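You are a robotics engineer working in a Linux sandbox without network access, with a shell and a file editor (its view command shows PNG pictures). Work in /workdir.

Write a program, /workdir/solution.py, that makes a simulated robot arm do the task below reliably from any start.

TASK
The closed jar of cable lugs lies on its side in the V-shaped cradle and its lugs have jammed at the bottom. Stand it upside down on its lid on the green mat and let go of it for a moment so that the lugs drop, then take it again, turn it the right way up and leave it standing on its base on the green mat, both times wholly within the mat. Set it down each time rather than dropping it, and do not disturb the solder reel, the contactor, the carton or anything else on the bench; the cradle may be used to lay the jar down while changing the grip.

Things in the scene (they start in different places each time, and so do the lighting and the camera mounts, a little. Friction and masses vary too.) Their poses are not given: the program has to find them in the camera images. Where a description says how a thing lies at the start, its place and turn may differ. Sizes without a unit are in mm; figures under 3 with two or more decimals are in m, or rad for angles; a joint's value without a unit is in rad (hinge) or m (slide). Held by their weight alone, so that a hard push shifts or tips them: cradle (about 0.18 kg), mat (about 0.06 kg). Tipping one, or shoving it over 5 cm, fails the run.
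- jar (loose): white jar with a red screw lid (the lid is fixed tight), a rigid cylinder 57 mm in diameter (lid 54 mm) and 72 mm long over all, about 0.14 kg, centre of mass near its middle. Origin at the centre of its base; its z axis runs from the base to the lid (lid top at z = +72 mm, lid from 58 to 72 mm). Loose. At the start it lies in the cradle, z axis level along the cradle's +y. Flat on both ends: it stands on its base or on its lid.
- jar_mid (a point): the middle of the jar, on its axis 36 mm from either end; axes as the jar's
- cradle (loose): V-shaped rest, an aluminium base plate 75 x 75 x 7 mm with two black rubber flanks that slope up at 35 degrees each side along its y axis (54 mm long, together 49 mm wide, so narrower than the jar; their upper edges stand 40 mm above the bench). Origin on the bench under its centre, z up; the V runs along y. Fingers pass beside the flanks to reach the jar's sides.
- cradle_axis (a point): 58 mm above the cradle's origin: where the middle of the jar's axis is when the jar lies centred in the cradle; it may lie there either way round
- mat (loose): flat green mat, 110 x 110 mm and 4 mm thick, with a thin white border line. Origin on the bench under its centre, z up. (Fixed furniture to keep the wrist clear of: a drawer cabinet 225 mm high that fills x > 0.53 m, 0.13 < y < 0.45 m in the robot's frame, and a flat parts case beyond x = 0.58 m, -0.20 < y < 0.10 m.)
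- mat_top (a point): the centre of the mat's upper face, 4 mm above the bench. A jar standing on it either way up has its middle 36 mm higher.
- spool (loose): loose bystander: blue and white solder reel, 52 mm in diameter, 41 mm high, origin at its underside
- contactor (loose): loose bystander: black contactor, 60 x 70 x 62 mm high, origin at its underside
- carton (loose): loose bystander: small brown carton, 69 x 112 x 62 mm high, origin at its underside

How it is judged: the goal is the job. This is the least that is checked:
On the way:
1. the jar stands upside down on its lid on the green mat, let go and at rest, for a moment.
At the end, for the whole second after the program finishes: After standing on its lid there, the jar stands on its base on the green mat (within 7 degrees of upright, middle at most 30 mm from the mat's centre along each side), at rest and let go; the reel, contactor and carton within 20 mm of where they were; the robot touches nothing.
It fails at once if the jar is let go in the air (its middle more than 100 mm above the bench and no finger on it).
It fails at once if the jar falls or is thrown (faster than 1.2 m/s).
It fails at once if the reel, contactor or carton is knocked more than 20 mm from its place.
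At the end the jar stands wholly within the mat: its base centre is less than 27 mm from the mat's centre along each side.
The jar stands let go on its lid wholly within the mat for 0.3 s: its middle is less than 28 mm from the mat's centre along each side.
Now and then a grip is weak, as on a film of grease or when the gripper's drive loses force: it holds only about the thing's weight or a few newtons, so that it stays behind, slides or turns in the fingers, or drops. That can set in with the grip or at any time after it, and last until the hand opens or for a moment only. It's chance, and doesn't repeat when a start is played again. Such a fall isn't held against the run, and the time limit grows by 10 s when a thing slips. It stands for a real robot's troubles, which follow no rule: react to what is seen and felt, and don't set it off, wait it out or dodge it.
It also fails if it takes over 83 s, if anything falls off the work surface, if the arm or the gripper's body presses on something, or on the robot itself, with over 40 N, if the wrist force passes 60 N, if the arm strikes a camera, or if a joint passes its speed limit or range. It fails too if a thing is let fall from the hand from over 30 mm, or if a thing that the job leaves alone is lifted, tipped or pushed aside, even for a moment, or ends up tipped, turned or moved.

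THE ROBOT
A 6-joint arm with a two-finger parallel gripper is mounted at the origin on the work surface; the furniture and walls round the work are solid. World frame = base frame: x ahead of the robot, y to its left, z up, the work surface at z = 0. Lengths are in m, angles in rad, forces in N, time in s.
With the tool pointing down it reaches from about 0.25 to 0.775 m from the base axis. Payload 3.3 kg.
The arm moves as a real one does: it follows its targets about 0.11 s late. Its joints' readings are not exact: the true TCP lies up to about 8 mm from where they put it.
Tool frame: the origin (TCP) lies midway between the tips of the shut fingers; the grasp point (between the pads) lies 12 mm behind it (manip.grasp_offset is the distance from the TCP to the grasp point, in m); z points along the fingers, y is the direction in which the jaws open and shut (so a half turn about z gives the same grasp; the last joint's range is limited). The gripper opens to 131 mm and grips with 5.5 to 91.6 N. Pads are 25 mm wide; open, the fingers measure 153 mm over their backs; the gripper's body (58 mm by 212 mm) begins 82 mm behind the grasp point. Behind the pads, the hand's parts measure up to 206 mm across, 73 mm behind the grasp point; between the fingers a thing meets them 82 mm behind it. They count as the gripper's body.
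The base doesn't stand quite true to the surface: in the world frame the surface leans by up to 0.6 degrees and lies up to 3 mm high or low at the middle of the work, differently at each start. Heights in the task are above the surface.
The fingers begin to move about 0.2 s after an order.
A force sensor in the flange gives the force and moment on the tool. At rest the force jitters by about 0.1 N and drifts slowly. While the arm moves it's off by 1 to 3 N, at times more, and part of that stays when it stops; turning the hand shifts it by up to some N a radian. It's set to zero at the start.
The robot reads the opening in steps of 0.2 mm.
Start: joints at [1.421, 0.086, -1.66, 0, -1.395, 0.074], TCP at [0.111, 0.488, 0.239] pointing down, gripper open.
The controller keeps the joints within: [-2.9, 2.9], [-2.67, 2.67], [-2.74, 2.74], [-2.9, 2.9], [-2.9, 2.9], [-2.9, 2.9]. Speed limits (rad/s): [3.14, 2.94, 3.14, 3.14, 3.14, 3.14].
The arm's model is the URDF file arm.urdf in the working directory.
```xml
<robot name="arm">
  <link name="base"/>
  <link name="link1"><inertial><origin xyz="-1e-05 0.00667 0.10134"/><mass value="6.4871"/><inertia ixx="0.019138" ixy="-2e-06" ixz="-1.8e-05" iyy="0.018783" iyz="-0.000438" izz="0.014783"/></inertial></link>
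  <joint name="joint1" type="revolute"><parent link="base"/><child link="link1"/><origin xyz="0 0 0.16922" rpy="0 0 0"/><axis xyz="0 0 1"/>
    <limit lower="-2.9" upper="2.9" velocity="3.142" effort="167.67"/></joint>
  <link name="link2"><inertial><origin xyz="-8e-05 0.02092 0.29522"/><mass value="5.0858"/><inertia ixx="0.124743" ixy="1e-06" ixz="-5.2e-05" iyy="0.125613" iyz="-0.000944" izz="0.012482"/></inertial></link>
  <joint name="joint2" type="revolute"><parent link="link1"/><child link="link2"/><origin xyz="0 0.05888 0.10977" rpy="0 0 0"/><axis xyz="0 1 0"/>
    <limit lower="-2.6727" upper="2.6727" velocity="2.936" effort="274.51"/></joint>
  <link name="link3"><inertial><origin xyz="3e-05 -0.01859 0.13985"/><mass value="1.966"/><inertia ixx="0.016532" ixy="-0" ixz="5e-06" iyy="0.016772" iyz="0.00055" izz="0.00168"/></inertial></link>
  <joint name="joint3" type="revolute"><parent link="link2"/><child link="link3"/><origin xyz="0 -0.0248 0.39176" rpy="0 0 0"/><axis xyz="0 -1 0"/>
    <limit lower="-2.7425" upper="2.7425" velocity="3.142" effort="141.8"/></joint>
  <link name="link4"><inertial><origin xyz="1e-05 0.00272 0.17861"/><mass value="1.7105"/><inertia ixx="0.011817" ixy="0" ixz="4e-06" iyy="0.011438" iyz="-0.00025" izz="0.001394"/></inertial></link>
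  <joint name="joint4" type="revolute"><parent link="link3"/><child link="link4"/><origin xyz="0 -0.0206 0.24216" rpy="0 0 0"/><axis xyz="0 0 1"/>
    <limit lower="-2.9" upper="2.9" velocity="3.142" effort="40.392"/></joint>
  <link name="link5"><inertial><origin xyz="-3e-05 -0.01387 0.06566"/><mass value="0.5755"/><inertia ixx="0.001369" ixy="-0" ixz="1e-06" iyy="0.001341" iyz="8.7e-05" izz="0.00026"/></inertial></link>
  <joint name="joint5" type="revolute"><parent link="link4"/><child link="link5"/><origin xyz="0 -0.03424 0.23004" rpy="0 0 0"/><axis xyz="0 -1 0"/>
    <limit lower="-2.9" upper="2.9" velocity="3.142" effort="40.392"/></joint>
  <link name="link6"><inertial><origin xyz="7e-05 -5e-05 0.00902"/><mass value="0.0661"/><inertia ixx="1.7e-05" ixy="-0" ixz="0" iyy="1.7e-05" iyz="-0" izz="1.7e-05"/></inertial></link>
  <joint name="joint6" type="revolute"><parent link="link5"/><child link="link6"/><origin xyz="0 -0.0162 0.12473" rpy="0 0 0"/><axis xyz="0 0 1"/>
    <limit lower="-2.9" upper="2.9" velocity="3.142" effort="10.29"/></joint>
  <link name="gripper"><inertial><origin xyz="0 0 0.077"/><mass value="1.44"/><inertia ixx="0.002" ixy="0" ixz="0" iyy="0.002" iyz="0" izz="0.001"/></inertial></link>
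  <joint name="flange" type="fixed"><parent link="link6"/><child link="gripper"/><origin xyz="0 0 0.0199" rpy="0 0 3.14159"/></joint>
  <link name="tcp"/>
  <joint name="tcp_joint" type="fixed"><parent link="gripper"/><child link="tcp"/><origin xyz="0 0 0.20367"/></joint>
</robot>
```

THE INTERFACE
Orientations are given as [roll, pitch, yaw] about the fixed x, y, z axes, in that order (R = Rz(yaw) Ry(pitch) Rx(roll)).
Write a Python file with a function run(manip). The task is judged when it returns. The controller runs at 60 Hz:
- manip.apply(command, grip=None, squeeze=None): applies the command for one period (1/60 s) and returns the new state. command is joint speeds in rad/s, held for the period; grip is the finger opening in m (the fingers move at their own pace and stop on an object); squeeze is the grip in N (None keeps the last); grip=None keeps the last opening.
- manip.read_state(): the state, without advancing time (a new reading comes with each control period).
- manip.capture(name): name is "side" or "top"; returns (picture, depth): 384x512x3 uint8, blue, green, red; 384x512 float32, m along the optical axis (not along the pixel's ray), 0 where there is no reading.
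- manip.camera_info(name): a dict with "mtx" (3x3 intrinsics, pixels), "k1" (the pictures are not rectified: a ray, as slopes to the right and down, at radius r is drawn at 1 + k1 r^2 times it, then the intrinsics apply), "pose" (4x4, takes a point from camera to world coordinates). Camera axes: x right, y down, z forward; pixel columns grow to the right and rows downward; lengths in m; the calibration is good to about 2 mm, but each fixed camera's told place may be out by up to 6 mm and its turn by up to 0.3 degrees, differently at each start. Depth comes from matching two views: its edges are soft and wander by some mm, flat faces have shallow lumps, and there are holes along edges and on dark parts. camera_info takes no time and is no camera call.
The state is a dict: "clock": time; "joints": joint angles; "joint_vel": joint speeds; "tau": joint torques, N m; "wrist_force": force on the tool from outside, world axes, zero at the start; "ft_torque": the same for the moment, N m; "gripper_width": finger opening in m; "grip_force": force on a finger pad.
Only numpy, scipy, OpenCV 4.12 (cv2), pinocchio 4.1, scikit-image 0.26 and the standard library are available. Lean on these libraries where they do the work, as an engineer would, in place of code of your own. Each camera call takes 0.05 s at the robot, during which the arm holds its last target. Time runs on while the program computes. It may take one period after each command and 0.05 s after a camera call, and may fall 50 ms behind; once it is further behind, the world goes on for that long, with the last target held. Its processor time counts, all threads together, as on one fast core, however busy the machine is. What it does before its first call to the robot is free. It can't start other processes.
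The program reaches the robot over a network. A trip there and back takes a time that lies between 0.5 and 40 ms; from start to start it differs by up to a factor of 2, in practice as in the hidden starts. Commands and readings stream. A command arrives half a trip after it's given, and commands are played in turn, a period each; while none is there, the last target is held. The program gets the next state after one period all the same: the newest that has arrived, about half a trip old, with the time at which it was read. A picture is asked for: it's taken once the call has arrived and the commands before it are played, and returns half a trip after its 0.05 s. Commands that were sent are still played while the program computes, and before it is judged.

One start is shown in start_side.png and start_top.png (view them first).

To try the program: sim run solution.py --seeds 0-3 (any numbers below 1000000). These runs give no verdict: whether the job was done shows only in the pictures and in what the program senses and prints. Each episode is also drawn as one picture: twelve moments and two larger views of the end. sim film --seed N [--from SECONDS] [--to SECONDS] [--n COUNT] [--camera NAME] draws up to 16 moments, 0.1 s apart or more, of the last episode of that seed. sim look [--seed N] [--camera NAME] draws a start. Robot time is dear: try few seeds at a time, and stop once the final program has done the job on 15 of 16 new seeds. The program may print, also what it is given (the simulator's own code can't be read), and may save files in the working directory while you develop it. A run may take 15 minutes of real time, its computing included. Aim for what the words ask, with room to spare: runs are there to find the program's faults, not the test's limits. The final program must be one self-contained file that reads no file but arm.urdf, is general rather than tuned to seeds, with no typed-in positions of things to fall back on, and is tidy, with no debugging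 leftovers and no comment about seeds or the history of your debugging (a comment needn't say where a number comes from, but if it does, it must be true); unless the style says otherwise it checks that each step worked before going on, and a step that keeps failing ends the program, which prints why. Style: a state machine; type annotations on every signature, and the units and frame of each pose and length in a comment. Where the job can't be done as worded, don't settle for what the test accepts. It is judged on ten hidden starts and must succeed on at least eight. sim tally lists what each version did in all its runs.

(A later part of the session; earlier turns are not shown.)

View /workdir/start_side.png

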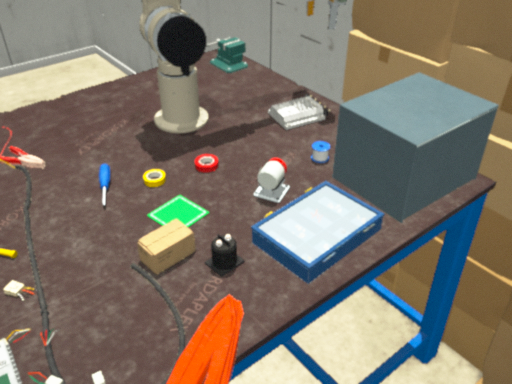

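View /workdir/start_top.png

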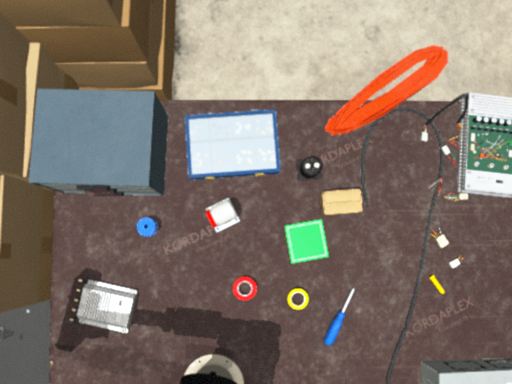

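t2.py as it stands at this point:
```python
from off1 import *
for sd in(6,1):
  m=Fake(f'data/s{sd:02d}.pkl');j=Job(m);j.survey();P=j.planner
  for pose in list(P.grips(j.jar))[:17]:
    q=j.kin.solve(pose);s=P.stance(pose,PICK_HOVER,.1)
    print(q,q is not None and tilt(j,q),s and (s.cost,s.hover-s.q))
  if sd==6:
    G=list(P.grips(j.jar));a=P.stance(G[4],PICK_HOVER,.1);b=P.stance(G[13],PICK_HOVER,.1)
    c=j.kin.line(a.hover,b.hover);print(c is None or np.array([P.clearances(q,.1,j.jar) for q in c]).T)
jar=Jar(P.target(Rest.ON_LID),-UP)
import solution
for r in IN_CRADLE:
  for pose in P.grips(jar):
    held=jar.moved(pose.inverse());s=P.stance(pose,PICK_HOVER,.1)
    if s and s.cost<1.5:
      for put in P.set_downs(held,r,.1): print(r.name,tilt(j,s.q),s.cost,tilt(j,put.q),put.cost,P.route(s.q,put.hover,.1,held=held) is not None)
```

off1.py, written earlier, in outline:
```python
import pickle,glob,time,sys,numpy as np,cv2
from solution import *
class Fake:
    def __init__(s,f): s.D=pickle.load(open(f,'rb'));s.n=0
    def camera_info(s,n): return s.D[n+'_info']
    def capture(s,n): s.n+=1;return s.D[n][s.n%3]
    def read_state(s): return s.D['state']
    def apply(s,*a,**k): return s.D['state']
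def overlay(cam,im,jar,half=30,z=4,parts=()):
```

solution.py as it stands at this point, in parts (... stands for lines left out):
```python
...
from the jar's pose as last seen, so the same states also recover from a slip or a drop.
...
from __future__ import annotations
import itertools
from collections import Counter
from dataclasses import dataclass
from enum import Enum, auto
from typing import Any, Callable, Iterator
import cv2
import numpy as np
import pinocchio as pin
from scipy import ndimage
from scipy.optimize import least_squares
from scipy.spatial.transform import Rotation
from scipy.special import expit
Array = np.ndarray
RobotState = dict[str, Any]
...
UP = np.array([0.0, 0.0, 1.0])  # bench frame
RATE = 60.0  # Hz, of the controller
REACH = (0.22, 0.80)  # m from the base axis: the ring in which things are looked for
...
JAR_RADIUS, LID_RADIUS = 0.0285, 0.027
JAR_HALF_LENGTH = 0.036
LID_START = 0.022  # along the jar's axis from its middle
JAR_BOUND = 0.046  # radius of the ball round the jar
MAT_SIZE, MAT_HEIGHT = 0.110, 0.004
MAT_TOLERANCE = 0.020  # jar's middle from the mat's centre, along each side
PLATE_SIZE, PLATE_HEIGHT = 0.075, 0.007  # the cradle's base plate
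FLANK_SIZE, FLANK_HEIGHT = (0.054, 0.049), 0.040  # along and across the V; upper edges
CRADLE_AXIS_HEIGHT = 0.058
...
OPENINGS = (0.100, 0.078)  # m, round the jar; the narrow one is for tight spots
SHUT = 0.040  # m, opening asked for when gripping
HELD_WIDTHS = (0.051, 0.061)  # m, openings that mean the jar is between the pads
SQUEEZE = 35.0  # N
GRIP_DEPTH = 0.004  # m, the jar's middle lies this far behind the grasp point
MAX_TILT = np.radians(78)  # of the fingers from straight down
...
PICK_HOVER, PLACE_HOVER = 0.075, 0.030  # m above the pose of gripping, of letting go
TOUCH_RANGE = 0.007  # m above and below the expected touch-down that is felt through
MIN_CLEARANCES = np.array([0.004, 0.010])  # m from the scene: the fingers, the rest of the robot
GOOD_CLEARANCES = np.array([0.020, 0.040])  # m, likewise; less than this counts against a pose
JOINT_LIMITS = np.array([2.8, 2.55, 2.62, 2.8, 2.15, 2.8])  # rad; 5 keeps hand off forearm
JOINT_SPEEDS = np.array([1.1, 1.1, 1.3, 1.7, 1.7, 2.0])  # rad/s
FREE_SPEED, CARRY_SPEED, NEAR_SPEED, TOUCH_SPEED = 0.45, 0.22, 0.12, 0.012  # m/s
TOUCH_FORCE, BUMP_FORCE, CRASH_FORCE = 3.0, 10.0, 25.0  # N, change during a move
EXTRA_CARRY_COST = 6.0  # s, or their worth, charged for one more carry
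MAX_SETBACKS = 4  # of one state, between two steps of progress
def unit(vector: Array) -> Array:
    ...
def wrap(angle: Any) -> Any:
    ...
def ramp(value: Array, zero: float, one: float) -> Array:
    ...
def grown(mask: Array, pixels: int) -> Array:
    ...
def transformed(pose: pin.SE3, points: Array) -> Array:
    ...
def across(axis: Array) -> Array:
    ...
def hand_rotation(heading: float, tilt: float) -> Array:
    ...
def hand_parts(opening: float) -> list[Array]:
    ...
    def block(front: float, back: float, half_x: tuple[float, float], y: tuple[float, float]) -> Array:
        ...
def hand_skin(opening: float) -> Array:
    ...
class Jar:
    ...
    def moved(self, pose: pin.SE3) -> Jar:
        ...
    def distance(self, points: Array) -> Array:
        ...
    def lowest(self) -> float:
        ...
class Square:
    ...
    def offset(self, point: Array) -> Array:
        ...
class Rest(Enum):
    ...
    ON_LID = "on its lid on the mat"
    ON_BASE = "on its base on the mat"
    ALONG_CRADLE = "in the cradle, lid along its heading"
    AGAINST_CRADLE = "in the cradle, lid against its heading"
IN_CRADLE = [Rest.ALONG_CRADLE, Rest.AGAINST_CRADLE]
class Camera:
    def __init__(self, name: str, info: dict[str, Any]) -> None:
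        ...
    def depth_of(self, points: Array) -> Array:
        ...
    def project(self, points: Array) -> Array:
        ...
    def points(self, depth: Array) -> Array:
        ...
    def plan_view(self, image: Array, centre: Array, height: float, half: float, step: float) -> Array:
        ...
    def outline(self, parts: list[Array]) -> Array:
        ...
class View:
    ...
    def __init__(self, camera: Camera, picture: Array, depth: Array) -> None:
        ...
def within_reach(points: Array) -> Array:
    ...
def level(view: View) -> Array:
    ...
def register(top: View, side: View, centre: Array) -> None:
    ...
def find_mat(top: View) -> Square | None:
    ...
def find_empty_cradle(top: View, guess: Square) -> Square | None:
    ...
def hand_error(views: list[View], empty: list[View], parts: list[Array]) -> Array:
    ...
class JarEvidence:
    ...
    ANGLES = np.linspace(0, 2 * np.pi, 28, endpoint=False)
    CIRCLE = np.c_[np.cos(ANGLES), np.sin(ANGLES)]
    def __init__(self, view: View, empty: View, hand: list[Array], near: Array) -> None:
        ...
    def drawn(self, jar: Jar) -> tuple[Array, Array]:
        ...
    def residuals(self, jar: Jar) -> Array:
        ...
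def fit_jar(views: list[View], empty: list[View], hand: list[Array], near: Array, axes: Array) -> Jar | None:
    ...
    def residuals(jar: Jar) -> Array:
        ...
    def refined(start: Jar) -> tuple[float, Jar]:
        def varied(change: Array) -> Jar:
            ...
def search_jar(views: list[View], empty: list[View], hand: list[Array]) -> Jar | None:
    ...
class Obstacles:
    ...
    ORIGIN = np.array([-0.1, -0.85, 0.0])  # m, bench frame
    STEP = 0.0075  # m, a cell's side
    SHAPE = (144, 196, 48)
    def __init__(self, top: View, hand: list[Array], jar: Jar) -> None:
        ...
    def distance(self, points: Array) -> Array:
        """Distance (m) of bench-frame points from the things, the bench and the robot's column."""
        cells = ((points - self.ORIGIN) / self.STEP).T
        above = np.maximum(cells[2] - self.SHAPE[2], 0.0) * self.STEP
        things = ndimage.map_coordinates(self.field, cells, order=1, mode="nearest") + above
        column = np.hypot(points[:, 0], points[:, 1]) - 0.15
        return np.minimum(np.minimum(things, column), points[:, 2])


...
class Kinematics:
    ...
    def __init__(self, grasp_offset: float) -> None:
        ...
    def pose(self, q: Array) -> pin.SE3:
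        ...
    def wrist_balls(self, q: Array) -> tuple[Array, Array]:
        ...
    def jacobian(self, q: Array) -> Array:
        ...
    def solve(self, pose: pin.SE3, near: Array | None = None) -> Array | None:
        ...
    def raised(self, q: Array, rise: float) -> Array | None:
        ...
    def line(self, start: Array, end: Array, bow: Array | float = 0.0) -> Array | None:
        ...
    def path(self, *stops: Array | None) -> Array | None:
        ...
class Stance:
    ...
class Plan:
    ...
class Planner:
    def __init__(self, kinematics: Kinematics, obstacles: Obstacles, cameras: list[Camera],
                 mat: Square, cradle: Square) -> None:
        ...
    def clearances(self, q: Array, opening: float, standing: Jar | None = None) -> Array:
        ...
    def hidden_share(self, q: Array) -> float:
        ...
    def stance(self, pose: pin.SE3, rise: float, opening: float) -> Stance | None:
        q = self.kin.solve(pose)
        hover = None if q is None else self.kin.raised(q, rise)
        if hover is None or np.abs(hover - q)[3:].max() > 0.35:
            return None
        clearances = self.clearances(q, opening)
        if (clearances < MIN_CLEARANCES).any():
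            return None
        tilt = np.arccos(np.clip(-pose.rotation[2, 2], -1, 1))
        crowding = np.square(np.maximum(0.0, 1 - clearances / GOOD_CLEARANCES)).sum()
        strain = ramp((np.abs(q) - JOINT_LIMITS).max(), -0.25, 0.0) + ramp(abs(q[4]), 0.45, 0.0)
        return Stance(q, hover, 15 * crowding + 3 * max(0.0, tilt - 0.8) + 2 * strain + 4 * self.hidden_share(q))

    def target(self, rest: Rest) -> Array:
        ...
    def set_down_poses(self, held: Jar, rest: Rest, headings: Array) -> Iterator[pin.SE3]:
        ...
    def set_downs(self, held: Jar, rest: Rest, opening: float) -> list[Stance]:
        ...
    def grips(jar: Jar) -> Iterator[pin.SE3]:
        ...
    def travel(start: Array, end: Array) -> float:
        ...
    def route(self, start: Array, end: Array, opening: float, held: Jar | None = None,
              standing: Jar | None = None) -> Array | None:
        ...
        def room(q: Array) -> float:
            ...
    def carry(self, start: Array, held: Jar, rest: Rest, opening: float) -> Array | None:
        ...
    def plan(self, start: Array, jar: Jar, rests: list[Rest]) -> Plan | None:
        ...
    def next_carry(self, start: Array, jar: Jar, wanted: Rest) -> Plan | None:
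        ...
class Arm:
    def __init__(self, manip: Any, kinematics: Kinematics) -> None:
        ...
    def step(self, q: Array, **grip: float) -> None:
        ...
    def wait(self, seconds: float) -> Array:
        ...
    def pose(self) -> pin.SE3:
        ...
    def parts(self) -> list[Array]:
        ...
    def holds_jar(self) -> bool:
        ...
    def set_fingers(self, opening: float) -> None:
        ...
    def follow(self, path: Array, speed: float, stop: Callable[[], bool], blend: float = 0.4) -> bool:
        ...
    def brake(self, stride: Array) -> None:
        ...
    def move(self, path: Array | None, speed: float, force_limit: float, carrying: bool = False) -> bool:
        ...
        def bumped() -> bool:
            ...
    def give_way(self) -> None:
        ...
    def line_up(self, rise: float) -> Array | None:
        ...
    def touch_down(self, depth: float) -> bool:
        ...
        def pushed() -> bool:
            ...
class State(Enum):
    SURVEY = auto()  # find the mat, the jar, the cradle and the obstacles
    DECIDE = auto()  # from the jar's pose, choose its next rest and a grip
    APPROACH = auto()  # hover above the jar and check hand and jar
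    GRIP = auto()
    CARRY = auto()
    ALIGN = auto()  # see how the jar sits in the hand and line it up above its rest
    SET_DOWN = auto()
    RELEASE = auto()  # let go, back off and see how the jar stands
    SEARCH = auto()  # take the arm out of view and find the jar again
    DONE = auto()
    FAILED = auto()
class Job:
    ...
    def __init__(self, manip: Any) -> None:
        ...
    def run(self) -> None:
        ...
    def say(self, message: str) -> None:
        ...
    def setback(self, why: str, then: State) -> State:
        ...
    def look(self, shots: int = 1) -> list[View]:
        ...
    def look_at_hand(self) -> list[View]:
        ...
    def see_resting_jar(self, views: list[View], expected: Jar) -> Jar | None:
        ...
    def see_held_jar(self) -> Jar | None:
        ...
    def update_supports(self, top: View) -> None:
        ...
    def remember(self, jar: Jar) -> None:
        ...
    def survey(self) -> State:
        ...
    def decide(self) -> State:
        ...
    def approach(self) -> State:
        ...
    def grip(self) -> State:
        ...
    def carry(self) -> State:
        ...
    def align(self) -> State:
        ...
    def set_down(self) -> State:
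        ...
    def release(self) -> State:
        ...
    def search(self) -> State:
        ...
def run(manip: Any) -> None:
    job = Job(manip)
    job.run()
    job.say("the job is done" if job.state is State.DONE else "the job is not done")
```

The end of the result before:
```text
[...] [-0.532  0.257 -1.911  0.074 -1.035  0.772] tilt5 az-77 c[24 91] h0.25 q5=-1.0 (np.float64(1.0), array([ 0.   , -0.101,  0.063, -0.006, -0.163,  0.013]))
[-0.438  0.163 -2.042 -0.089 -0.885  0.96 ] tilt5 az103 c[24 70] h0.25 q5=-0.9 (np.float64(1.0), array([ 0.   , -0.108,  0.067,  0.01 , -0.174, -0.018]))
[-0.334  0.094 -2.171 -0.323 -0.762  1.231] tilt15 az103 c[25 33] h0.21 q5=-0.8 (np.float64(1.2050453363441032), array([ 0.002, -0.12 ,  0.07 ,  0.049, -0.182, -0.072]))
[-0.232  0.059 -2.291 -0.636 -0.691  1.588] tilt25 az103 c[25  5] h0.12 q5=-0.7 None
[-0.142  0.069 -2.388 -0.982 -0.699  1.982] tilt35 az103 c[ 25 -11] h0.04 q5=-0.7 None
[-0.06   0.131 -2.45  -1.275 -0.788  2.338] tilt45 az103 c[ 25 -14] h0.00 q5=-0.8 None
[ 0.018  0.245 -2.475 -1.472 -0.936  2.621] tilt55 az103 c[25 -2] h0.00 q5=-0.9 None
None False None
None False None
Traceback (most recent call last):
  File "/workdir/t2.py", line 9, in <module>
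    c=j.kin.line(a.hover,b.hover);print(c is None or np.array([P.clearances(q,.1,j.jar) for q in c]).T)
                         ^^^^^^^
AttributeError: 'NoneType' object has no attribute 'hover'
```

```bash
cd /workdir; python3 - <<'E'
exec(open('ed.py').read())
rep("column = np.hypot(points[:, 0], points[:, 1]) - 0.15","column = np.linalg.norm(points - np.outer(points[:, 2].clip(0.0, 0.28), UP), axis=1) - 0.15")
save()
E
python3 t2.py | cut -c1-220 | tail -n +11
```

```text
[-0.334  0.094 -2.171 -0.323 -0.762  1.231] tilt15 az103 c[25 86] h0.21 q5=-0.8 (np.float64(0.8333333333333334), array([ 0.002, -0.12 ,  0.07 ,  0.049, -0.182, -0.072]))
[-0.232  0.059 -2.291 -0.636 -0.691  1.588] tilt25 az103 c[25 81] h0.12 q5=-0.7 (np.float64(0.5), array([ 0.008, -0.137,  0.069,  0.114, -0.176, -0.152]))
[-0.142  0.069 -2.388 -0.982 -0.699  1.982] tilt35 az103 c[25 63] h0.04 q5=-0.7 (np.float64(0.311617282518173), array([ 0.02 , -0.16 ,  0.059,  0.18 , -0.15 , -0.232]))
[-0.06   0.131 -2.45  -1.275 -0.788  2.338] tilt45 az103 c[25 46] h0.00 q5=-0.8 (np.float64(0.6408582043648963), array([ 0.028, -0.189,  0.037,  0.204, -0.104, -0.272]))
[ 0.018  0.245 -2.475 -1.472 -0.936  2.621] tilt55 az103 c[25 38] h0.00 q5=-0.9 (np.float64(1.3360105587884923), array([ 0.026, -0.219,  0.008,  0.177, -0.056, -0.269]))
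None False None
None False None
[[0.046 0.043 0.04  0.038 0.036 0.034 0.033 0.032 0.031 0.031 0.031 0.031 0.031 0.031 0.031 0.031 0.031 0.032 0.033 0.034 0.035 0.037 0.039 0.04  0.042 0.044 0.046]
 [0.085 0.09  0.095 0.099 0.102 0.104 0.106 0.108 0.109 0.111 0.112 0.113 0.112 0.11  0.109 0.107 0.105 0.104 0.102 0.1   0.097 0.094 0.092 0.09  0.08  0.068 0.057]]
[-0.461  0.611 -1.424 -0.    -1.106  0.607] tilt0 az139 c[19 57] h0.25 q5=-1.1 (np.float64(1.000795605501668), array([ 0.   , -0.075,  0.06 , -0.   , -0.136,  0.   ]))
None False None
None False None
None False None
None False None
[-0.597  1.147 -0.634  0.279 -1.907  0.488] tilt35 az-61 c[18 46] h0.38 q5=-1.9 (np.float64(1.5936712906963388), array([-0.   , -0.058,  0.061,  0.014, -0.114,  0.036]))
[-0.567  0.962 -0.901  0.205 -1.665  0.48 ] tilt25 az-61 c[18 52] h0.46 q5=-1.7 (np.float64(1.952357587125971), array([-0.   , -0.062,  0.061,  0.004, -0.12 ,  0.025]))
[-0.53   0.806 -1.127  0.134 -1.437  0.505] tilt15 az-61 c[18 54] h0.43 q5=-1.4 (np.float64(1.803396468053884), array([ 0.   , -0.066,  0.061, -0.001, -0.126,  0.017]))
[-0.485  0.671 -1.329  0.051 -1.215  0.562] tilt5 az-61 c[19 56] h0.25 q5=-1.2 (np.float64(1.0119246132541966), array([ 0.   , -0.071,  0.061, -0.002, -0.132,  0.007]))
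[-0.434  0.556 -1.517 -0.061 -0.999  0.664] tilt5 az119 c[19 58] h0.25 q5=-1.0 (np.float64(1.009700080297542), array([ 0.   , -0.079,  0.06 ,  0.005, -0.139, -0.009]))
[-0.378  0.465 -1.693 -0.233 -0.793  0.838] tilt15 az119 c[18 60] h0.25 q5=-0.8 (np.float64(1.0462534028047823), array([ 0.001, -0.09 ,  0.058,  0.027, -0.145, -0.042]))
[-0.323  0.401 -1.863 -0.521 -0.612  1.135] tilt25 az119 c[19 59] h0.17 q5=-0.6 (np.float64(0.6935990413095721), array([ 0.004, -0.105,  0.057,  0.089, -0.145, -0.112]))
[-0.287  0.37  -2.02  -0.995 -0.502  1.615] tilt35 az119 c[19 57] h0.08 q5=-0.5 (np.float64(0.3367502172930861), array([ 0.017, -0.122,  0.052,  0.214, -0.12 , -0.239]))
[-0.276  0.379 -2.133 -1.542 -0.527  2.159] tilt45 az119 c[18 55] h0.04 q5=-0.5 (np.float64(0.22490220573384734), array([ 0.031, -0.144,  0.028,  0.294, -0.051, -0.317]))
[-0.257  0.434 -2.194 -1.911 -0.681  2.541] tilt55 az119 c[18 43] h0.00 q5=-0.7 (np.float64(0.5928770240854749), array([ 0.026, -0.169, -0.002,  0.232,  0.023, -0.268]))
[-0.228  0.534 -2.217 -2.104 -0.9    2.771] tilt65 az119 c[18 30] h0.00 q5=-0.9 (np.float64(3.7209732097054324), array([ 0.015, -0.191, -0.027,  0.141,  0.067, -0.197]))
None False None
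ALONG_CRADLE tilt65 az-135 c[22 51] h0.00 q5=-1.1 1.0033920413889426 tilt25 az-61 c[18 54] h0.46 q5=-1.7 2.8107496532630534 True
ALONG_CRADLE tilt55 az-135 c[20 64] h0.00 q5=-0.9 0.47979326579064463 tilt35 az-61 c[19 48] h0.38 q5=-1.9 2.3488485636026644 True
ALONG_CRADLE tilt55 az-113 c[20 33] h0.04 q5=-1.1 1.1013683593764656 tilt35 az-61 c[19 48] h0.38 q5=-1.9 2.3488485636026732 True
ALONG_CRADLE tilt55 az-135 c[20 64] h0.00 q5=-0.9 0.47979326579064296 tilt35 az-61 c[19 48] h0.38 q5=-1.9 1.610850700698514 True
ALONG_CRADLE tilt55 az-113 c[20 33] h0.04 q5=-1.1 1.1013683593764696 tilt35 az-61 c[19 48] h0.38 q5=-1.9 1.610850700698514 True
AGAINST_CRADLE tilt25 az180 c[20 51] h0.04 q5=-0.4 1.057298816664499 tilt65 az119 c[19 32] h0.00 q5=-0.9 3.2974593003154236 True
AGAINST_CRADLE tilt25 az-158 c[20 82] h0.12 q5=-0.4 1.1515921296285923 tilt65 az119 c[19 32] h0.00 q5=-0.9 3.2974593003153885 True
AGAINST_CRADLE tilt65 az-135 c[22 51] h0.00 q5=-1.1 1.0033920413889426 tilt25 az119 c[19 61] h0.17 q5=-0.6 0.6719247364385053 True
AGAINST_CRADLE tilt55 az-135 c[20 64] h0.00 q5=-0.9 0.47979326579064463 tilt35 az119 c[19 59] h0.08 q5=-0.5 0.33401831745527216 True
AGAINST_CRADLE tilt45 az-135 c[20 76] h0.00 q5=-0.7 0.0 tilt45 az119 c[18 57] h0.04 q5=-0.5 0.2126757258848167 True
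AGAINST_CRADLE tilt35 az-135 c[20 77] h0.00 q5=-0.6 0.0 tilt55 az119 c[18 45] h0.00 q5=-0.7 0.5600792438606066 True
AGAINST_CRADLE tilt25 az-135 c[20 73] h0.12 q5=-0.6 0.5 tilt65 az119 c[19 32] h0.00 q5=-0.9 3.2974593003153885 True
AGAINST_CRADLE tilt55 az-113 c[20 33] h0.04 q5=-1.1 1.1013683593764656 tilt35 az119 c[19 59] h0.08 q5=-0.5 0.3340183174552686 True
AGAINST_CRADLE tilt45 az-112 c[20 40] h0.08 q5=-1.0 0.3333333333333333 tilt45 az119 c[18 57] h0.04 q5=-0.5 0.2126757258848167 True
AGAINST_CRADLE tilt35 az-113 c[20 47] h0.21 q5=-0.9 0.8333333333333333 tilt55 az119 c[18 45] h0.00 q5=-0.7 0.5600792438605917 True
AGAINST_CRADLE tilt35 az-90 c[20 37] h0.26 q5=-1.1 1.1339718178660498 tilt55 az119 c[18 45] h0.00 q5=-0.7 0.5600792438605771 True
AGAINST_CRADLE tilt25 az-90 c[20 43] h0.29 q5=-1.0 1.1666666666666665 tilt65 az119 c[19 32] h0.00 q5=-0.9 3.2974593003153854 True
AGAINST_CRADLE tilt35 az-67 c[20 33] h0.21 q5=-1.3 1.205768256203019 tilt55 az119 c[18 45] h0.00 q5=-0.7 0.5600792438606229 True
AGAINST_CRADLE tilt25 az-67 c[20 42] h0.32 q5=-1.2 1.2777777777777777 tilt65 az119 c[19 32] h0.00 q5=-0.9 3.2974593003153743 True
AGAINST_CRADLE tilt15 az-180 c[21 37] h0.21 q5=-0.6 0.8798274175722143 tilt75 az119 c[19 15] h0.00 q5=-1.1 6.9591779252358075 True
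AGAINST_CRADLE tilt25 az180 c[20 51] h0.04 q5=-0.4 0.5601662670111835 tilt65 az119 c[19 32] h0.00 q5=-0.9 1.5731312771981807 True
AGAINST_CRADLE tilt15 az-157 c[21 68] h0.21 q5=-0.6 0.8333333333333334 tilt75 az119 c[19 15] h0.00 q5=-1.1 6.9591779252356325 True
AGAINST_CRADLE tilt25 az-158 c[20 82] h0.12 q5=-0.4 0.5988973136921496 tilt65 az119 c[19 32] h0.00 q5=-0.9 1.5731312771981458 True
AGAINST_CRADLE tilt25 az-135 c[20 73] h0.12 q5=-0.6 0.5 tilt65 az119 c[19 32] h0.00 q5=-0.9 1.5731312771982144 True
AGAINST_CRADLE tilt35 az-135 c[20 77] h0.00 q5=-0.6 0.0 tilt55 az119 c[18 45] h0.00 q5=-0.7 0.5600792438605668 True
AGAINST_CRADLE tilt45 az-135 c[20 76] h0.00 q5=-0.7 0.0 tilt45 az119 c[18 57] h0.04 q5=-0.5 0.21267572588481523 True
AGAINST_CRADLE tilt55 az-135 c[20 64] h0.00 q5=-0.9 0.47979326579064296 tilt35 az119 c[19 59] h0.08 q5=-0.5 0.33401831745527333 True
AGAINST_CRADLE tilt35 az-113 c[20 47] h0.21 q5=-0.9 0.8333333333333333 tilt55 az119 c[18 45] h0.00 q5=-0.7 0.5600792438605824 True
AGAINST_CRADLE tilt45 az-112 c[20 40] h0.08 q5=-1.0 0.3333333333333333 tilt45 az119 c[18 57] h0.04 q5=-0.5 0.2126757258848302 True
AGAINST_CRADLE tilt55 az-113 c[20 33] h0.04 q5=-1.1 1.1013683593764696 tilt35 az119 c[19 59] h0.08 q5=-0.5 0.3340183174552716 True
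AGAINST_CRADLE tilt15 az-90 c[21 49] h0.25 q5=-1.0 1.0 tilt75 az119 c[19 15] h0.00 q5=-1.1 6.959177925235605 True
AGAINST_CRADLE tilt25 az-90 c[20 43] h0.29 q5=-1.0 1.1666666666666665 tilt65 az119 c[19 32] h0.00 q5=-0.9 1.5731312771982144 True
AGAINST_CRADLE tilt35 az-90 c[20 37] h0.26 q5=-1.1 1.1339718178660392 tilt55 az119 c[18 45] h0.00 q5=-0.7 0.5600792438605644 True
AGAINST_CRADLE tilt15 az-68 c[21 45] h0.25 q5=-1.1 1.0 tilt75 az119 c[19 15] h0.00 q5=-1.1 6.959177925235605 True
AGAINST_CRADLE tilt25 az-67 c[20 42] h0.32 q5=-1.2 1.2777777777777777 tilt65 az119 c[19 32] h0.00 q5=-0.9 1.5731312771981656 True
AGAINST_CRADLE tilt35 az-67 c[20 33] h0.21 q5=-1.3 1.2057682562030148 tilt55 az119 c[18 45] h0.00 q5=-0.7 0.5600792438605553 True
```

```bash
cd /workdir; export OMP_NUM_THREADS=1 OPENBLAS_NUM_THREADS=1; python3 off1.py p | awk '/^data/{printf "\n%s",$1;next}{printf " | %s %s %s %s",$2,$3,$5,$6}'; cat > t2.py <<'E'
from off1 import *
m=Fake(f'data/s01.pkl');j=Job(m);j.survey();P=j.planner
p=P.next_carry(j.arm.target,j.jar,Rest.ON_LID);held=j.jar.moved(j.kin.pose(p.pick.q).inverse());path=j.planner.carry(p.pick.q,held,p.rest,p.opening)
put=j.kin.raised(path[-1],-PLACE_HOVER);j.remember(held.moved(j.kin.pose(put)));q=j.kin.raised(put,PICK_HOVER);print(put,q,j.jar,P.clearances(q,.1,j.jar))
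E
echo; python3 t2.py
```

```text

data/s00.pkl | ON_LID 2.6 tilt45 az-85 | ALONG_C 2.6 tilt45 az68 | ON_BASE 3.3 tilt25 az95
data/s01.pkl | ON_LID 3.5 tilt35 az-61 | AGAINST 1.8 tilt45 az-135 | ON_BASE 3.5 tilt35 az-61
data/s02.pkl | ON_LID 1.7 tilt45 az-64 | ALONG_C 1.7 tilt45 az68 | ON_BASE 5.7 tilt15 az116
data/s03.pkl | ON_LID 2.3 tilt45 az-83 | AGAINST 1.6 tilt45 az-135 | ON_BASE 2.3 tilt45 az-83
data/s04.pkl | ON_LID 1.9 tilt45 az-75 | AGAINST 1.7 tilt45 az45 | ON_BASE 1.9 tilt45 az-75
data/s05.pkl | ON_LID 2.3 tilt35 az-84 | AGAINST 1.6 tilt45 az113 | ON_BASE 2.5 tilt35 az-84
data/s06.pkl | ON_LID 2.0 tilt45 az-77 | ALONG_C 2.0 tilt45 az90 | ON_BASE 1.9 tilt35 az103
data/s07.pkl | ON_LID 1.9 tilt55 az-89 | ALONG_C 1.9 tilt35 az135 | ON_BASE 1.5 tilt45 az91
data/s08.pkl | ON_LID 2.1 tilt45 az-60 | ALONG_C 2.1 tilt45 az180 | ON_BASE 11.2 tilt75 az120
data/s09.pkl | ON_LID 2.1 tilt45 az-57 | ALONG_C 2.2 tilt45 az-135 | ON_BASE 2.5 tilt25 az123
data/s10.pkl | ON_LID 1.1 tilt45 az-106 | ALONG_C 1.1 tilt45 az68 | ON_BASE 1.0 tilt45 az74
data/s11.pkl | ON_LID 1.5 tilt45 az-99 | ALONG_C 1.5 tilt45 az67 | ON_BASE 1.8 tilt35 az81
data/s12.pkl | ON_LID 2.2 tilt45 az-70 | ALONG_C 2.2 tilt45 az-158 | ON_BASE 2.5 tilt35 az110
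data/s13.pkl | ON_LID 2.0 tilt45 az-65 | ALONG_C 2.0 tilt45 az113 | ON_BASE 1.8 tilt35 az115
data/s14.pkl | ON_LID 5.0 tilt35 az-22 | AGAINST 2.5 tilt35 az112 | ON_BASE 4.8 tilt35 az-22
data/s15.pkl | ON_LID 2.0 tilt45 az-89 | ALONG_C 2.0 tilt45 az68 | AGAINST 3.2 tilt0 az124 | ON_BASE 2.0 tilt45 az-89
data/s16.pkl | ON_LID 2.2 tilt45 az-65 | ALONG_C 2.2 tilt45 az-158 | ON_BASE 2.5 tilt25 az115
data/s17.pkl | ON_LID 2.2 tilt45 az-51 | AGAINST 2.1 tilt45 az67 | ON_BASE 2.2 tilt45 az-51
data/s18.pkl | ON_LID 3.6 tilt35 az-63 | AGAINST 1.9 tilt45 az-135 | ON_BASE 3.6 tilt35 az-63
data/s19.pkl | ON_LID 1.6 tilt45 az-100 | AGAINST 1.3 tilt45 az-135 | ON_BASE 1.6 tilt45 az-100
[-0.439  0.299 -2.263  1.465 -0.887 -2.414] [-0.416  0.07  -2.272  1.308 -0.912 -2.134] Jar(middle=array([0.497, 0.059, 0.04 ]), axis=array([-0., -0., -1.])) [0.022 0.064]
```

```bash
cd /workdir; sed -i 's/15 \* crowding/22 * crowding/' solution.py; cat > wrap.txt <<'E'

import pickle as _p
np.set_printoptions(precision=3,suppress=True,linewidth=200)
class _Rec:
    def __init__(s,m): s.m=m;s.grasp_offset=m.grasp_offset;s.log=[];s.job=None
    def camera_info(s,n): return s.m.camera_info(n)
    def read_state(s): return s.m.read_state()
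    def capture(s,n): return s.m.capture(n)
    def apply(s,*a,**k):
        st=s.m.apply(*a,**k);s.log.append((s.job.state.name,s.job.arm.target,st));return st
_fit=fit_jar;_fits=[];_he=hand_error;_hs=[]
def fit_jar(views,empty,hand,near,axes):
    j=_fit(views,empty,hand,near,axes);_fits.append((_r.job.state.name,_r.read_state()['clock'],len(_looks)-1,hand,near,axes,j and (j.middle,j.axis)));return j
_looks=[];_V=View.__init__
def _vi(s,c,p,d):
    _V(s,c,p,d)
    if c.name=='top': _looks.append({})
    _looks[-1][c.name]=(p.astype(np.uint8),d)
View.__init__=_vi
_sh=Job.see_held_jar
def _see(s):
    h=_sh(s);print(f"      held {h and h.middle*1000} turn {h and np.degrees(np.arccos(min(1,h.axis@s.held.axis))):.1f} was {s.held.middle*1000} off {s.kin.offset*1000}" if h else "      held none");return h
Job.see_held_jar=_see
_g=Job.grip
def _grip(s):
    r=_g(s);print(f"      grip off {s.kin.offset*1000} w {s.arm.state['gripper_width']:.4f} f {s.arm.state['grip_force']:.1f} tilt {np.degrees(np.arccos(-s.arm.pose().rotation[2,2])):.0f} cradle {s.planner.cradle.centre*1000} {np.degrees(s.planner.cradle.heading):.0f} mat {s.planner.mat.centre*1000}");return r
Job.grip=_grip
def run(manip):
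    global _r
    _r=_Rec(manip);job=Job(_r);_r.job=job
    try:
        job.run();job.say("the job is done" if job.state is State.DONE else "the job is not done")
    finally:
        k=round(float(manip.camera_info('top')['pose'][0,3]),6);print('KEY',k)
        _p.dump(dict(log=_r.log,fits=_fits,looks=_looks,info={c.name:dict(manip.camera_info(c.name),pose=c.pose.homogeneous) for c in job.cameras}),open(f'data/run_{k}.pkl','wb'))
E
cat > dev.sh <<'E'
cat solution.py wrap.txt $2 > dev.py; sim run dev.py --seeds $1 | tee dev.log
python3 - <<'P'
import re,os
for s,k in re.findall(r'seed (\d+): .*?KEY ([\d.]+)',open('dev.log').read(),re.S): os.rename(f'data/run_{k}.pkl',f'data/r{int(s)}.pkl')
P
E
time bash dev.sh 0-1
```

```text
seed 0: ran (39.57 s, 2.03 s of it while the program computed)
  peaks (forces smoothed over 0.04 s; joint_speed as a share of its limit): {'wrist_N': 13.84, 'joint_speed': 0.64}
  printed:
      0.8 s  DECIDE: taking the jar at [ 0.521 -0.035  0.057] to set it on its lid on the mat
          grip off [ 5.308 -3.442 -3.989] w 0.0566 f 35.0 tilt 45 cradle [521.066 -35.201] 95 mat [ 410.65  -233.818]
          held [ 0.796  4.468 -2.456] turn 3.7 was [-0.108  0.    -3.951] off [ 5.482 -1.694 -1.985]
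     11.4 s  DECIDE: the jar stands on its lid, 3 mm from the mat's centre
     12.1 s  DECIDE: taking the jar at [ 0.414 -0.237  0.041] to set it in the cradle, lid along its heading
          grip off [ 4.88  -1.692 -1.932] w 0.0564 f 35.0 tilt 45 cradle [521.066 -35.201] 95 mat [ 410.833 -236.069]
          held [-2.483 -0.418  0.328] turn 1.4 was [ 0.062  0.    -4.076] off [ 3.563 -6.397  0.287]
     21.1 s  DECIDE: taking the jar at [ 0.52  -0.036  0.058] to set it on its base on the mat
          grip off [ 6.05  -2.254  1.223] w 0.0564 f 34.9 tilt 25 cradle [521.066 -35.201] 95 mat [ 410.833 -236.069]
          held [-1.073 -2.243 -7.004] turn 1.6 was [-0.049  0.    -3.93 ] off [ 5.443 -0.755 -2.127]
     30.7 s  RELEASE: the jar is not to be seen where it was let go
     35.1 s  SEARCH: the jar is nowhere to be seen
     36.0 s  SEARCH: the jar is nowhere to be seen
     36.8 s  SEARCH: the jar is nowhere to be seen
     37.5 s  SEARCH: the jar is nowhere to be seen
     38.3 s  SEARCH: giving up, this step keeps failing: the jar is nowhere to be seen
     38.3 s  FAILED: the job is not done
    KEY 0.39887
seed 1: ran (42.38 s, 1.66 s of it while the program computed)
  peaks (forces smoothed over 0.04 s; joint_speed as a share of its limit): {'wrist_N': 7.5, 'joint_speed': 0.59}
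  printed:
      0.9 s  DECIDE: taking the jar at [ 0.563 -0.321  0.056] to set it on its lid on the mat
          grip off [-10.1    -0.24   -0.038] w 0.0566 f 34.9 tilt 35 cradle [ 563.105 -321.233] 119 mat [496.56   59.012]
          held [ 1.573 -1.227 -2.05 ] turn 1.9 was [-0.206  0.    -3.677] off [-4.979  2.091 -0.302]
     12.7 s  DECIDE: the jar stands on its lid, 2 mm from the mat's centre
     13.4 s  DECIDE: taking the jar at [0.499 0.059 0.042] to set it in the cradle, lid against its heading
          grip off [-2.972  3.229  0.226] w 0.0564 f 35.0 tilt 45 cradle [ 563.105 -321.233] 119 mat [497.371  58.536]
          held [-7.167  0.351 -1.682] turn 2.6 was [-0.676 -0.    -3.756] off [-5.726  2.591 -0.478]
     23.2 s  DECIDE: taking the jar at [ 0.567 -0.32   0.057] to set it on its base on the mat
          grip off [-10.138   0.56   -1.833] w 0.0568 f 34.7 tilt 35 cradle [ 563.105 -321.233] 119 mat [496.706  58.854]
          held [-0.275 -3.574  0.601] turn 2.7 was [-0.191  0.    -3.681] off [-3.913  1.722  0.84 ]
     34.1 s  RELEASE: the jar is not to be seen where it was let go
     38.4 s  SEARCH: the jar is nowhere to be seen
     39.0 s  SEARCH: the jar is nowhere to be seen
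     39.7 s  SEARCH: the jar is nowhere to be seen
     40.4 s  SEARCH: the jar is nowhere to be seen
     41.0 s  SEARCH: giving up, this step keeps failing: the jar is nowhere to be seen
     41.0 s  FAILED: the job is not done
    KEY 0.409751
seed 0 drawn, picture: /workdir/pics/film_25_0.png
seed 1 drawn, picture: /workdir/pics/film_25_1.png
2 run

real	1m27.956s
user	0m0.079s
sys	0m0.029s
```

View /workdir/pics/film_25_0.png

```bash
cd /workdir; cat > rv.py <<'E'
from off1 import *
import solution
def load(sd):
    D=pickle.load(open(f'data/r{sd}.pkl','rb'));cams=[Camera(n,D['info'][n]) for n in('top','side')]
    D['cams']=cams;D['views']=lambda i:[View(c,*D['looks'][i][c.name]) for c in cams];return D
if __name__=="__main__":
  rows=[]
  for sd in sys.argv[1:]:
    D=load(sd);E=D['views'](0)
    for st,t,i,hand,near,axes,res in D['fits'][:14]:
        jar=fit_jar(D['views'](i),E,hand,near,axes);print(sd,st,round(t,1),res,jar)
        a=np.hstack([overlay(c,D['looks'][i][c.name][0],jar or Jar(near,axes[0]),38,3,hand) for c in D['cams']])
        cv2.putText(a,f"{sd} {st} {t:.0f} {'' if jar else 'NONE'}",(3,14),0,.5,(255,255,255),2);rows.append(a)
  while len(rows)%4: rows.append(rows[0]*0)
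  cv2.imwrite('m.png',np.vstack([np.hstack(rows[i:i+4]) for i in range(0,len(rows),4)]))
E
python3 rv.py 0 1
```

View /workdir/m.png

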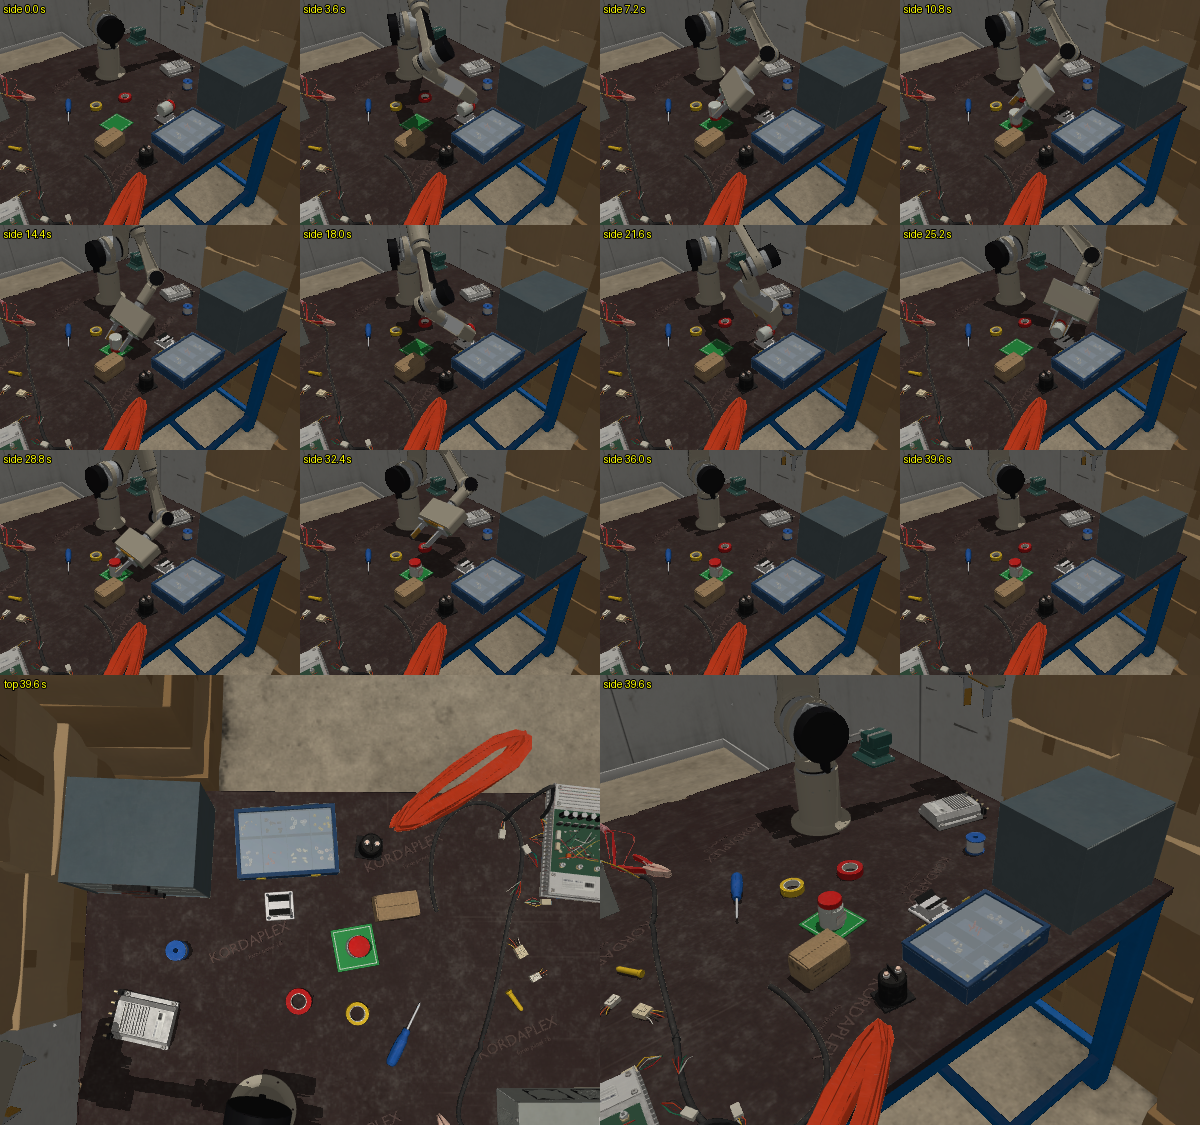

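```text
0 SURVEY 0.4 (array([ 0.521, -0.035,  0.057]), array([-0.082,  0.995, -0.053])) Jar(middle=array([ 0.521, -0.035,  0.057]), axis=array([-0.084,  0.995, -0.05 ]))
0 APPROACH 3.3 (array([ 0.52 , -0.035,  0.057]), array([-0.091,  0.996, -0.024])) Jar(middle=array([ 0.52 , -0.035,  0.057]), axis=array([-0.091,  0.996, -0.024]))
0 ALIGN 7.4 (array([ 0.408, -0.231,  0.074]), array([-0.053,  0.094, -0.994])) Jar(middle=array([ 0.408, -0.231,  0.074]), axis=array([-0.053,  0.094, -0.994]))
0 RELEASE 11.4 (array([ 0.414, -0.237,  0.041]), array([-0.043,  0.028, -0.999])) Jar(middle=array([ 0.414, -0.237,  0.041]), axis=array([-0.043,  0.028, -0.999]))
0 APPROACH 13.1 (array([ 0.414, -0.236,  0.041]), array([-0.04 ,  0.027, -0.999])) Jar(middle=array([ 0.414, -0.236,  0.041]), axis=array([-0.04 ,  0.027, -0.999]))
0 ALIGN 17.2 (array([ 0.52 , -0.036,  0.091]), array([-0.062,  0.998, -0.027])) Jar(middle=array([ 0.52 , -0.036,  0.091]), axis=array([-0.062,  0.998, -0.027]))
0 RELEASE 21.0 (array([ 0.52 , -0.036,  0.058]), array([-0.103,  0.993, -0.054])) Jar(middle=array([ 0.52 , -0.036,  0.058]), axis=array([-0.103,  0.993, -0.054]))
0 APPROACH 22.5 (array([ 0.52 , -0.035,  0.057]), array([-0.062,  0.998, -0.024])) Jar(middle=array([ 0.52 , -0.035,  0.057]), axis=array([-0.062,  0.998, -0.024]))
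0 ALIGN 26.8 (array([ 0.408, -0.232,  0.07 ]), array([-0.072,  0.028,  0.997])) Jar(middle=array([ 0.408, -0.232,  0.07 ]), axis=array([-0.072,  0.028,  0.997]))
0 RELEASE 30.7 None None
0 SEARCH 34.6 None None
0 SEARCH 35.2 None None
0 SEARCH 35.5 None None
0 SEARCH 36.1 None None
1 SURVEY 0.5 (array([ 0.563, -0.321,  0.056]), array([-0.481,  0.872, -0.095])) Jar(middle=array([ 0.563, -0.321,  0.056]), axis=array([-0.483,  0.871, -0.09 ]))
1 APPROACH 4.0 (array([ 0.564, -0.321,  0.056]), array([-0.486,  0.868, -0.105])) Jar(middle=array([ 0.564, -0.321,  0.056]), axis=array([-0.486,  0.868, -0.105]))
1 ALIGN 8.8 (array([0.504, 0.065, 0.073]), array([ 0.006,  0.044, -0.999])) Jar(middle=array([0.504, 0.065, 0.073]), axis=array([ 0.006,  0.044, -0.999]))
1 RELEASE 12.7 (array([0.499, 0.059, 0.042]), array([-0.023,  0.081, -0.996])) Jar(middle=array([0.499, 0.058, 0.042]), axis=array([-0.016,  0.069, -0.997]))
1 APPROACH 14.3 (array([0.498, 0.059, 0.041]), array([-0.063,  0.091, -0.994])) Jar(middle=array([0.498, 0.059, 0.041]), axis=array([-0.064,  0.091, -0.994]))
1 ALIGN 19.1 (array([ 0.563, -0.327,  0.09 ]), array([ 0.416, -0.908, -0.047])) Jar(middle=array([ 0.563, -0.327,  0.09 ]), axis=array([ 0.416, -0.908, -0.047]))
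1 RELEASE 23.0 (array([ 0.567, -0.32 ,  0.057]), array([ 0.452, -0.89 , -0.063])) Jar(middle=array([ 0.567, -0.32 ,  0.057]), axis=array([ 0.452, -0.89 , -0.063]))
1 APPROACH 25.3 (array([ 0.567, -0.32 ,  0.057]), array([ 0.448, -0.892, -0.061])) Jar(middle=array([ 0.567, -0.32 ,  0.057]), axis=array([ 0.448, -0.892, -0.061]))
1 ALIGN 30.0 (array([0.504, 0.066, 0.073]), array([-0.089,  0.017,  0.996])) Jar(middle=array([0.504, 0.066, 0.073]), axis=array([-0.089,  0.017,  0.996]))
1 RELEASE 34.1 None None
1 SEARCH 37.9 None None
1 SEARCH 38.5 None None
1 SEARCH 39.2 None None
1 SEARCH 39.9 None None
```

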